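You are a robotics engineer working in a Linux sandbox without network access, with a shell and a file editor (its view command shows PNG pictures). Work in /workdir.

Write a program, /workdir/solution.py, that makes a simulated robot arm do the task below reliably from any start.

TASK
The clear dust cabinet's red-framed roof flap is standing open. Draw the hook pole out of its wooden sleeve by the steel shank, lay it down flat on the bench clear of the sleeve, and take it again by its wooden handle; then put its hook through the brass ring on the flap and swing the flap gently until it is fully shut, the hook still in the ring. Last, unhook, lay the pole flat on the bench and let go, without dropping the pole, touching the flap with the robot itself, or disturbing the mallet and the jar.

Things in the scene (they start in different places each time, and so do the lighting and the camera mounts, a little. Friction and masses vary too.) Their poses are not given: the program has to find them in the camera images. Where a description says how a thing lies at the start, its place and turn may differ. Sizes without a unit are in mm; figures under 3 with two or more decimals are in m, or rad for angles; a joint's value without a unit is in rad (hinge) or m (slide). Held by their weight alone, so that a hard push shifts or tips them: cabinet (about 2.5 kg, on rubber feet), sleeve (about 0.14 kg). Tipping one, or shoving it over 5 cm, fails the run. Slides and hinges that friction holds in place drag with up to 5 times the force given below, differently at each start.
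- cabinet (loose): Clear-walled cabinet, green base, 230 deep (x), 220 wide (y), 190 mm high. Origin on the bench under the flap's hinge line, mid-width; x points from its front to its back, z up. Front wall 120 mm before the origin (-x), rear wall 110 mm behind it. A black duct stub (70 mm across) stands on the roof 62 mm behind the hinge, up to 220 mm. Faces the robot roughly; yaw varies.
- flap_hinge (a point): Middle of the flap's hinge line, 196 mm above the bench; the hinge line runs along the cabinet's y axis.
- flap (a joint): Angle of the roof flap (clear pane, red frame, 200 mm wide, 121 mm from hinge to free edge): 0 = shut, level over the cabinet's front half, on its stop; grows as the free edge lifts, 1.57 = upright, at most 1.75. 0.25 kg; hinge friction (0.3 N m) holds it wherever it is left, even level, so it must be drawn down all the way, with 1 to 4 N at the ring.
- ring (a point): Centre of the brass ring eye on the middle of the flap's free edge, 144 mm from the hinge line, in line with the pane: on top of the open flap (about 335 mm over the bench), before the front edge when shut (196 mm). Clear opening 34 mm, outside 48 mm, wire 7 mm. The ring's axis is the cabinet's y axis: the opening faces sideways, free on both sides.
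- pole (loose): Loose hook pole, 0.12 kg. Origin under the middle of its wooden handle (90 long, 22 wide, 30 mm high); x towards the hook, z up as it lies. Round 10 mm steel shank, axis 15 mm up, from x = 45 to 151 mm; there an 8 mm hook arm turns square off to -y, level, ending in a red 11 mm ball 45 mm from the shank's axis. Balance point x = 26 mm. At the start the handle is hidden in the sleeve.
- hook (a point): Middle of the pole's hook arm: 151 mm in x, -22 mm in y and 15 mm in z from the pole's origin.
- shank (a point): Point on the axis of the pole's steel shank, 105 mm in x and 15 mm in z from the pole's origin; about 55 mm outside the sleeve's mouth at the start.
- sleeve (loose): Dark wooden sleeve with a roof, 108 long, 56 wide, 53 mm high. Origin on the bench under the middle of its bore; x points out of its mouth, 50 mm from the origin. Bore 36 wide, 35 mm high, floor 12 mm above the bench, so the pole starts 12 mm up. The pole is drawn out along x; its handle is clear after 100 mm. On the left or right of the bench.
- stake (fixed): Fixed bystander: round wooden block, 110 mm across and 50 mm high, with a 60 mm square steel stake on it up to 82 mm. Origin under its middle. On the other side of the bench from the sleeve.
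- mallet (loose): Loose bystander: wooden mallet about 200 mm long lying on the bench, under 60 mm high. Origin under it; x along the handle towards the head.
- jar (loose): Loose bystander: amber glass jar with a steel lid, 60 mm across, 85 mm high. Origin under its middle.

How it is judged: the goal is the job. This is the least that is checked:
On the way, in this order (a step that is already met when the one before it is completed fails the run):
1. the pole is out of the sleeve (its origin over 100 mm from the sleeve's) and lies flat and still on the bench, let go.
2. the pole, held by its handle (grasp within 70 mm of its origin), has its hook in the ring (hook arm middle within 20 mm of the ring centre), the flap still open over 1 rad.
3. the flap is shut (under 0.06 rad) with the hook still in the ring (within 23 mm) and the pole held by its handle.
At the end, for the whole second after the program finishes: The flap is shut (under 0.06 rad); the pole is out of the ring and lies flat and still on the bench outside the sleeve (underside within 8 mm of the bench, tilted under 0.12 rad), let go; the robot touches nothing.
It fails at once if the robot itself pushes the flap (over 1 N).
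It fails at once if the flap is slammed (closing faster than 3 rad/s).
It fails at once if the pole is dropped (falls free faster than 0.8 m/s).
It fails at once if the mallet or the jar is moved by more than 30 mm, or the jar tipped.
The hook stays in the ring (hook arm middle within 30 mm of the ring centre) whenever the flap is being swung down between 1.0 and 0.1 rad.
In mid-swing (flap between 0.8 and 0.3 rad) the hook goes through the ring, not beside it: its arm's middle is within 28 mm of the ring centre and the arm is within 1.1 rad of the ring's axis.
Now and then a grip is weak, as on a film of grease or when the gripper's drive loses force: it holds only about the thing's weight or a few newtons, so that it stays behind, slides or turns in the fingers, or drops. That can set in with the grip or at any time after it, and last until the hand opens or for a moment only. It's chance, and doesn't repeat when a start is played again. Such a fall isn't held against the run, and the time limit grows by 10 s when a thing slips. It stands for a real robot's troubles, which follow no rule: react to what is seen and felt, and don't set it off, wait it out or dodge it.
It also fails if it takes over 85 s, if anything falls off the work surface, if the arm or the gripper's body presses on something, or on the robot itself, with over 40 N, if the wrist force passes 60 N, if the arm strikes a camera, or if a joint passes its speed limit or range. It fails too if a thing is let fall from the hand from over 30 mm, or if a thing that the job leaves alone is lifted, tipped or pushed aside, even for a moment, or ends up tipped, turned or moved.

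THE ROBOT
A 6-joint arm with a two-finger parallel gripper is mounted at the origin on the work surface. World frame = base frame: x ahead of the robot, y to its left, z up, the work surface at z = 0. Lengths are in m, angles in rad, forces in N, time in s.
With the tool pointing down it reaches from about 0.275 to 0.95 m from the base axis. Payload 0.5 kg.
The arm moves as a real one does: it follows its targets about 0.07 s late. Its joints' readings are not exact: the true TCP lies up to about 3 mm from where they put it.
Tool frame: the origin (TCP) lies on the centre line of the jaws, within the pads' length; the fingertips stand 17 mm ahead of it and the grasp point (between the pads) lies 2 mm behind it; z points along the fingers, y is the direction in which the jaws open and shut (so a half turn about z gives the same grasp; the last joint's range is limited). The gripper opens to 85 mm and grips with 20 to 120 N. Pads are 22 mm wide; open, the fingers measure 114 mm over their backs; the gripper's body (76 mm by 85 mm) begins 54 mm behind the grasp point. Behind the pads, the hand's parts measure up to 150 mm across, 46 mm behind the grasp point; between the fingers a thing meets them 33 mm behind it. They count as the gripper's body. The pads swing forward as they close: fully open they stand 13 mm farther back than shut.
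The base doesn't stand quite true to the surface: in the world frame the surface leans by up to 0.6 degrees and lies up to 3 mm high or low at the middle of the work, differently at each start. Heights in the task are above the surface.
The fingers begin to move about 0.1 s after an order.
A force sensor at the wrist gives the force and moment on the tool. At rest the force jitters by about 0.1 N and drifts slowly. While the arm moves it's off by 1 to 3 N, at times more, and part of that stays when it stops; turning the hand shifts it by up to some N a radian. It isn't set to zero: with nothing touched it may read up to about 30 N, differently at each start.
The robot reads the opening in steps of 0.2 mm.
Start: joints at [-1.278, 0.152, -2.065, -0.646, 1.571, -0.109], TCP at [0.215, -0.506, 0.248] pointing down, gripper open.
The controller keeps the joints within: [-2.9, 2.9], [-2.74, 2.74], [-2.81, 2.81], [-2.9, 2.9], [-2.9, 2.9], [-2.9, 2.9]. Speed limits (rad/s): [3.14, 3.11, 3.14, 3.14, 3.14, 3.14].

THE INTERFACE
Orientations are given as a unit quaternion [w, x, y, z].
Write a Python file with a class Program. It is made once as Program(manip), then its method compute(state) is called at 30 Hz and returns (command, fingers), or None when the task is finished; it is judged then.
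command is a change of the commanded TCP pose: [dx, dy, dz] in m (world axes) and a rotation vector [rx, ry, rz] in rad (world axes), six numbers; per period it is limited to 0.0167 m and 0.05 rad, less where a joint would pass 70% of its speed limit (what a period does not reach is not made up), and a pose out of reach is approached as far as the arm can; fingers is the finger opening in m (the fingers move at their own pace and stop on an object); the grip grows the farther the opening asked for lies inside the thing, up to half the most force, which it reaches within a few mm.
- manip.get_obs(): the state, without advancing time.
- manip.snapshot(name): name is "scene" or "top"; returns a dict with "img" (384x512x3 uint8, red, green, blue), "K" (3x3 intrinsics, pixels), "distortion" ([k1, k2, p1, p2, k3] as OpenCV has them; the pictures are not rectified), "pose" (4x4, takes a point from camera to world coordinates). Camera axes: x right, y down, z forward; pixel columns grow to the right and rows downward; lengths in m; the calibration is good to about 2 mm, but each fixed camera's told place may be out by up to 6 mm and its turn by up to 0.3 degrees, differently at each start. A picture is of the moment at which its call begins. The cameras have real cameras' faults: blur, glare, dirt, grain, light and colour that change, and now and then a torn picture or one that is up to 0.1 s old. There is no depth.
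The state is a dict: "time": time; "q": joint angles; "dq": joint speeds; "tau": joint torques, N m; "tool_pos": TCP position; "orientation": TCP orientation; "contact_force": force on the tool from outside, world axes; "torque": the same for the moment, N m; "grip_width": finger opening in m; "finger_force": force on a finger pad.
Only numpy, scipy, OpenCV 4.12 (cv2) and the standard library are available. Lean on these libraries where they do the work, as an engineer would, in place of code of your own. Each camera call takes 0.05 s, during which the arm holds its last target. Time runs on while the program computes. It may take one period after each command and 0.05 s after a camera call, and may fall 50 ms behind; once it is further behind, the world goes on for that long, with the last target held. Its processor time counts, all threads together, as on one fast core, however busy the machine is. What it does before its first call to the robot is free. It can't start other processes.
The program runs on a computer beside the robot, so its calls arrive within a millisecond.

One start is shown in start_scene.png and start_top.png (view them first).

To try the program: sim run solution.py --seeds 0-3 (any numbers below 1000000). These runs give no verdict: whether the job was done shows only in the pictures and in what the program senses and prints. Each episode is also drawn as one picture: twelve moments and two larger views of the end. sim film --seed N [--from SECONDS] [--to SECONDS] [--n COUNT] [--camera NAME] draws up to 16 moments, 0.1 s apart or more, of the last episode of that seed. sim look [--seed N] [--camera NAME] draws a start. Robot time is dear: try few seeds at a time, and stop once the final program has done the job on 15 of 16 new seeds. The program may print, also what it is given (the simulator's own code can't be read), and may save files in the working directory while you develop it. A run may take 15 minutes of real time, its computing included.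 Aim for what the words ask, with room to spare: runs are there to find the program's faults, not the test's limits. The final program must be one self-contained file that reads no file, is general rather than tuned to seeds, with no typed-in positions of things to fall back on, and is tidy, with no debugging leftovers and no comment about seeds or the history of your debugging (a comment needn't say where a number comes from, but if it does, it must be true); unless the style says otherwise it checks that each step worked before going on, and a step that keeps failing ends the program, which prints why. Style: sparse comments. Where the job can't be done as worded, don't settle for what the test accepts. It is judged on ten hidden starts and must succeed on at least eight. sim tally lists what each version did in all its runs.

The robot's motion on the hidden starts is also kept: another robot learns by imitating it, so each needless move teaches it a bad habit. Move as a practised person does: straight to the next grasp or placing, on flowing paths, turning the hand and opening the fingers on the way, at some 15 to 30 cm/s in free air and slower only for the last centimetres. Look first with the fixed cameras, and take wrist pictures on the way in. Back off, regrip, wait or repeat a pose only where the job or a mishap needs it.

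View /workdir/start_scene.png

View /workdir/start_top.png

```bash
cd /workdir; ls -la; sim --help; sim run --help; sim look --help; sim film --help; nproc; python3 -c "import numpy, scipy, cv2; print(numpy.__version__, scipy.__version__, cv2.__version__)"; pip list 2>/dev/null
```

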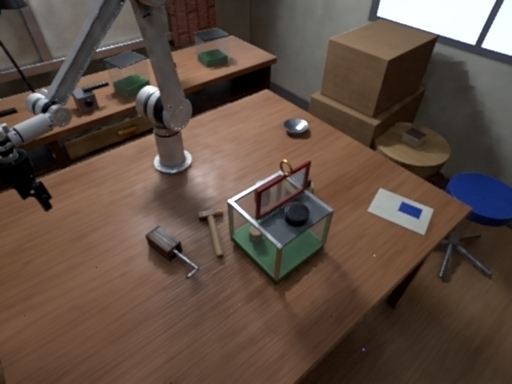

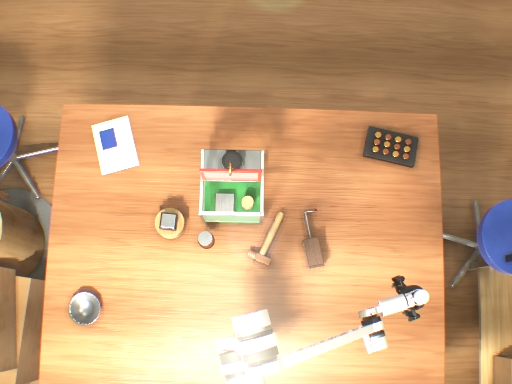

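```text
total 460
drwxr-xr-x  3 agent agent   4096 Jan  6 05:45 .
drwxr-xr-x 23 root  root    4096 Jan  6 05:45 ..
drwxr-xr-x  2 agent agent   4096 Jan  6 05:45 pics
-rw-r--r--  1 agent agent 241768 Jan  1  1970 start_scene.png
-rw-r--r--  1 agent agent 212830 Jan  1  1970 start_top.png
usage: sim [-h] {run,look,film,tally} ...

positional arguments:
  {run,look,film,tally}

options:
  -h, --help            show this help message and exit
usage: sim run [-h] [--seeds SEEDS] [--film] program

positional arguments:
  program

options:
  -h, --help     show this help message and exit
  --seeds SEEDS
  --film
usage: sim look [-h] [--seed SEED] [--camera CAMERA]

options:
  -h, --help       show this help message and exit
  --seed SEED
  --camera CAMERA
usage: sim film [-h] [--seed SEED] [--from START] [--to STOP] [--n N]
                [--camera CAMERA]

options:
  -h, --help       show this help message and exit
  --seed SEED
  --from START
  --to STOP
  --n N
  --camera CAMERA
4
2.3.5 1.16.1 4.12.0
```

```bash
cd /workdir; ls pics; mkdir -p data; cat > grab.py <<'E'
import numpy as np, pickle, time, os, glob
class Program:
    def __init__(s, m):
        s.m=m
    def compute(s, st):
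        d={'st':st,'shots':[]}
        for i in range(3):
            for n in ('scene','top'):
                d['shots'].append((n,s.m.snapshot(n)))
        k=len(glob.glob('/workdir/data/g*.pkl'))
        pickle.dump(d,open('/workdir/data/g%03d.pkl'%k,'wb'))
        np.set_printoptions(precision=4,suppress=True)
        print(k, st)
        for n,x in d['shots'][:2]: print(n,x['K'],x['distortion'],x['pose'])
        return None
E
sim run grab.py --seeds 0-1; sim tally; ls pics data
```

```text
seed 0: ran (1.6 s)
  peaks (forces smoothed over 0.04 s; joint_speed as a share of its limit): {'wrist_N': 0.08, 'joint_speed': 0.0}
  printed:
    0 {'time': 0.0, 'q': array([-1.2782,  0.1521, -2.0659, -0.6453,  1.5708, -0.1092]), 'dq': array([ 0.0004, -0.0002, -0.0008, -0.0002, -0.001 , -0.0005]), 'tau': array([ -0.0234, -12.8328,  12.6372,  -2.0553,  -0.0051,   0.0059]), 'tool_pos': array([ 0.215 , -0.5057,  0.2476]), 'orientation': array([-0.0006,  0.834 , -0.5518, -0.0007]), 'contact_force': array([ 2.4256,  4.4968, -7.5216]), 'torque': array([ 0.1455, -0.012 ,  0.0407]), 'finger_force': 0.0, 'grip_width': 0.085459}
    scene [[340.928   0.    255.5  ]
     [  0.    340.928 191.5  ]
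     [  0.      0.      1.   ]] [-0.05  0.06  0.    0.    0.  ] [[ 0.6167  0.5682 -0.5448  1.0767]
     [ 0.7872 -0.4392  0.433  -0.4482]
     [ 0.0068 -0.6959 -0.7181  0.9405]
     [ 0.      0.      0.      1.    ]]
    top [[541.28   0.   250.3 ]
     [  0.   541.28 196.78]
     [  0.     0.     1.  ]] [-0.1741  0.      0.      0.      0.    ] [[-0.019  -0.9792  0.2022  0.1598]
     [-0.9998  0.0202  0.0038 -0.0253]
     [-0.0078 -0.202  -0.9793  2.0009]
     [ 0.      0.      0.      1.    ]]
seed 1: ran (1.6 s)
  peaks (forces smoothed over 0.04 s; joint_speed as a share of its limit): {'wrist_N': 0.08, 'joint_speed': 0.0}
  printed:
    1 {'time': 0.0, 'q': array([-1.2782,  0.1522, -2.0659, -0.6454,  1.5708, -0.1092]), 'dq': array([ 0.    ,  0.0003, -0.0013,  0.0022,  0.0013,  0.0012]), 'tau': array([  0.1157, -16.3703,  12.6139,  -2.0501,   0.0191,   0.0137]), 'tool_pos': array([ 0.215 , -0.5057,  0.2476]), 'orientation': array([-0.0006,  0.834 , -0.5518, -0.0007]), 'contact_force': array([ 0.624 , -4.4047, -1.9427]), 'torque': array([0.0191, 0.0063, 0.0067]), 'finger_force': 0.0, 'grip_width': 0.085459}
    scene [[340.928   0.    255.5  ]
     [  0.    340.928 191.5  ]
     [  0.      0.      1.   ]] [-0.05  0.06  0.    0.    0.  ] [[ 0.6371  0.5327 -0.557   1.0868]
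     [ 0.7708 -0.4387  0.4621 -0.4639]
     [ 0.0018 -0.7237 -0.6901  0.8974]
     [ 0.      0.      0.      1.    ]]
    top [[541.28   0.   250.3 ]
     [  0.   541.28 196.78]
     [  0.     0.     1.  ]] [-0.1741  0.      0.      0.      0.    ] [[-0.0332 -0.9795  0.1988  0.1587]
     [-0.9994  0.0342  0.0018 -0.0025]
     [-0.0086 -0.1986 -0.98    2.0222]
     [ 0.      0.      0.      1.    ]]
2 run
version 1, grab.py: 2 runs, on seeds 0-1; peak wrist force 0 N, highest fall 0 mm, largest shift of a thing to be left alone 0 mm
The program as it stands hasn't run.
data:
g000.pkl
g001.pkl

pics:
```

```bash
cd /workdir; sed -i 's/^        print(k, st)/        print(k)/; /for n,x in d/d' grab.py; sim run grab.py --seeds 2-15 | grep -c ran; sim look --seed 0; sim look --seed 0 --camera wrist;  ls pics data; python3 -c "import matplotlib" ; python3 -c "import PIL"; python3 -c "import mujoco"
```

```text
14
picture: /workdir/pics/look_1.png
data:
g000.pkl
g001.pkl
g002.pkl
g003.pkl
g004.pkl
g005.pkl
g006.pkl
g007.pkl
g008.pkl
g009.pkl
g010.pkl
g011.pkl
g012.pkl
g013.pkl
g014.pkl
g015.pkl

pics:
look_1.png
refused: cameras: scene, top
Traceback (most recent call last):
  File "<string>", line 1, in <module>
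    import matplotlib
ModuleNotFoundError: No module named 'matplotlib'
```

```bash
cd /workdir; cat > mont.py <<'E'
import pickle,cv2,numpy as np
for n,idx,crop in (('top',1,(90,330,110,400)),('scene',0,(110,340,90,400))):
  for part in range(2):
    ims=[]
    for k in range(part*8,part*8+8):
        d=pickle.load(open('data/g%03d.pkl'%k,'rb'))
        im=d['shots'][idx][1]['img'][crop[0]:crop[1],crop[2]:crop[3],::-1]
        im=cv2.resize(im,None,fx=1.7,fy=1.7,interpolation=cv2.INTER_CUBIC)
        cv2.putText(im,str(k),(5,20),0,.7,(255,255,255),2)
        ims.append(im)
    cv2.imwrite('pics/m_%s%d.png'%(n,part),np.vstack([np.hstack(ims[:4]),np.hstack(ims[4:])]))
E
python3 mont.py; python3 -c "import mujoco; print(mujoco)"
```

View /workdir/pics/look_1.png

View /workdir/pics/m_top0.png

View /workdir/pics/m_scene0.png

View /workdir/pics/m_top1.png

View /workdir/pics/m_scene1.png

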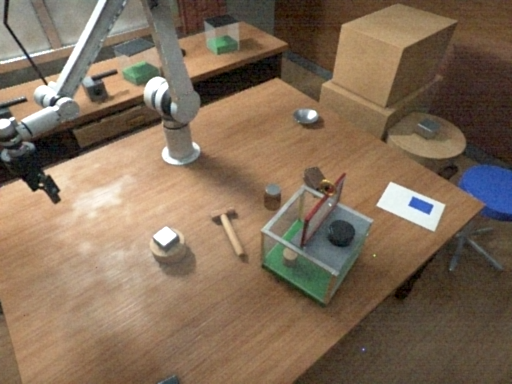

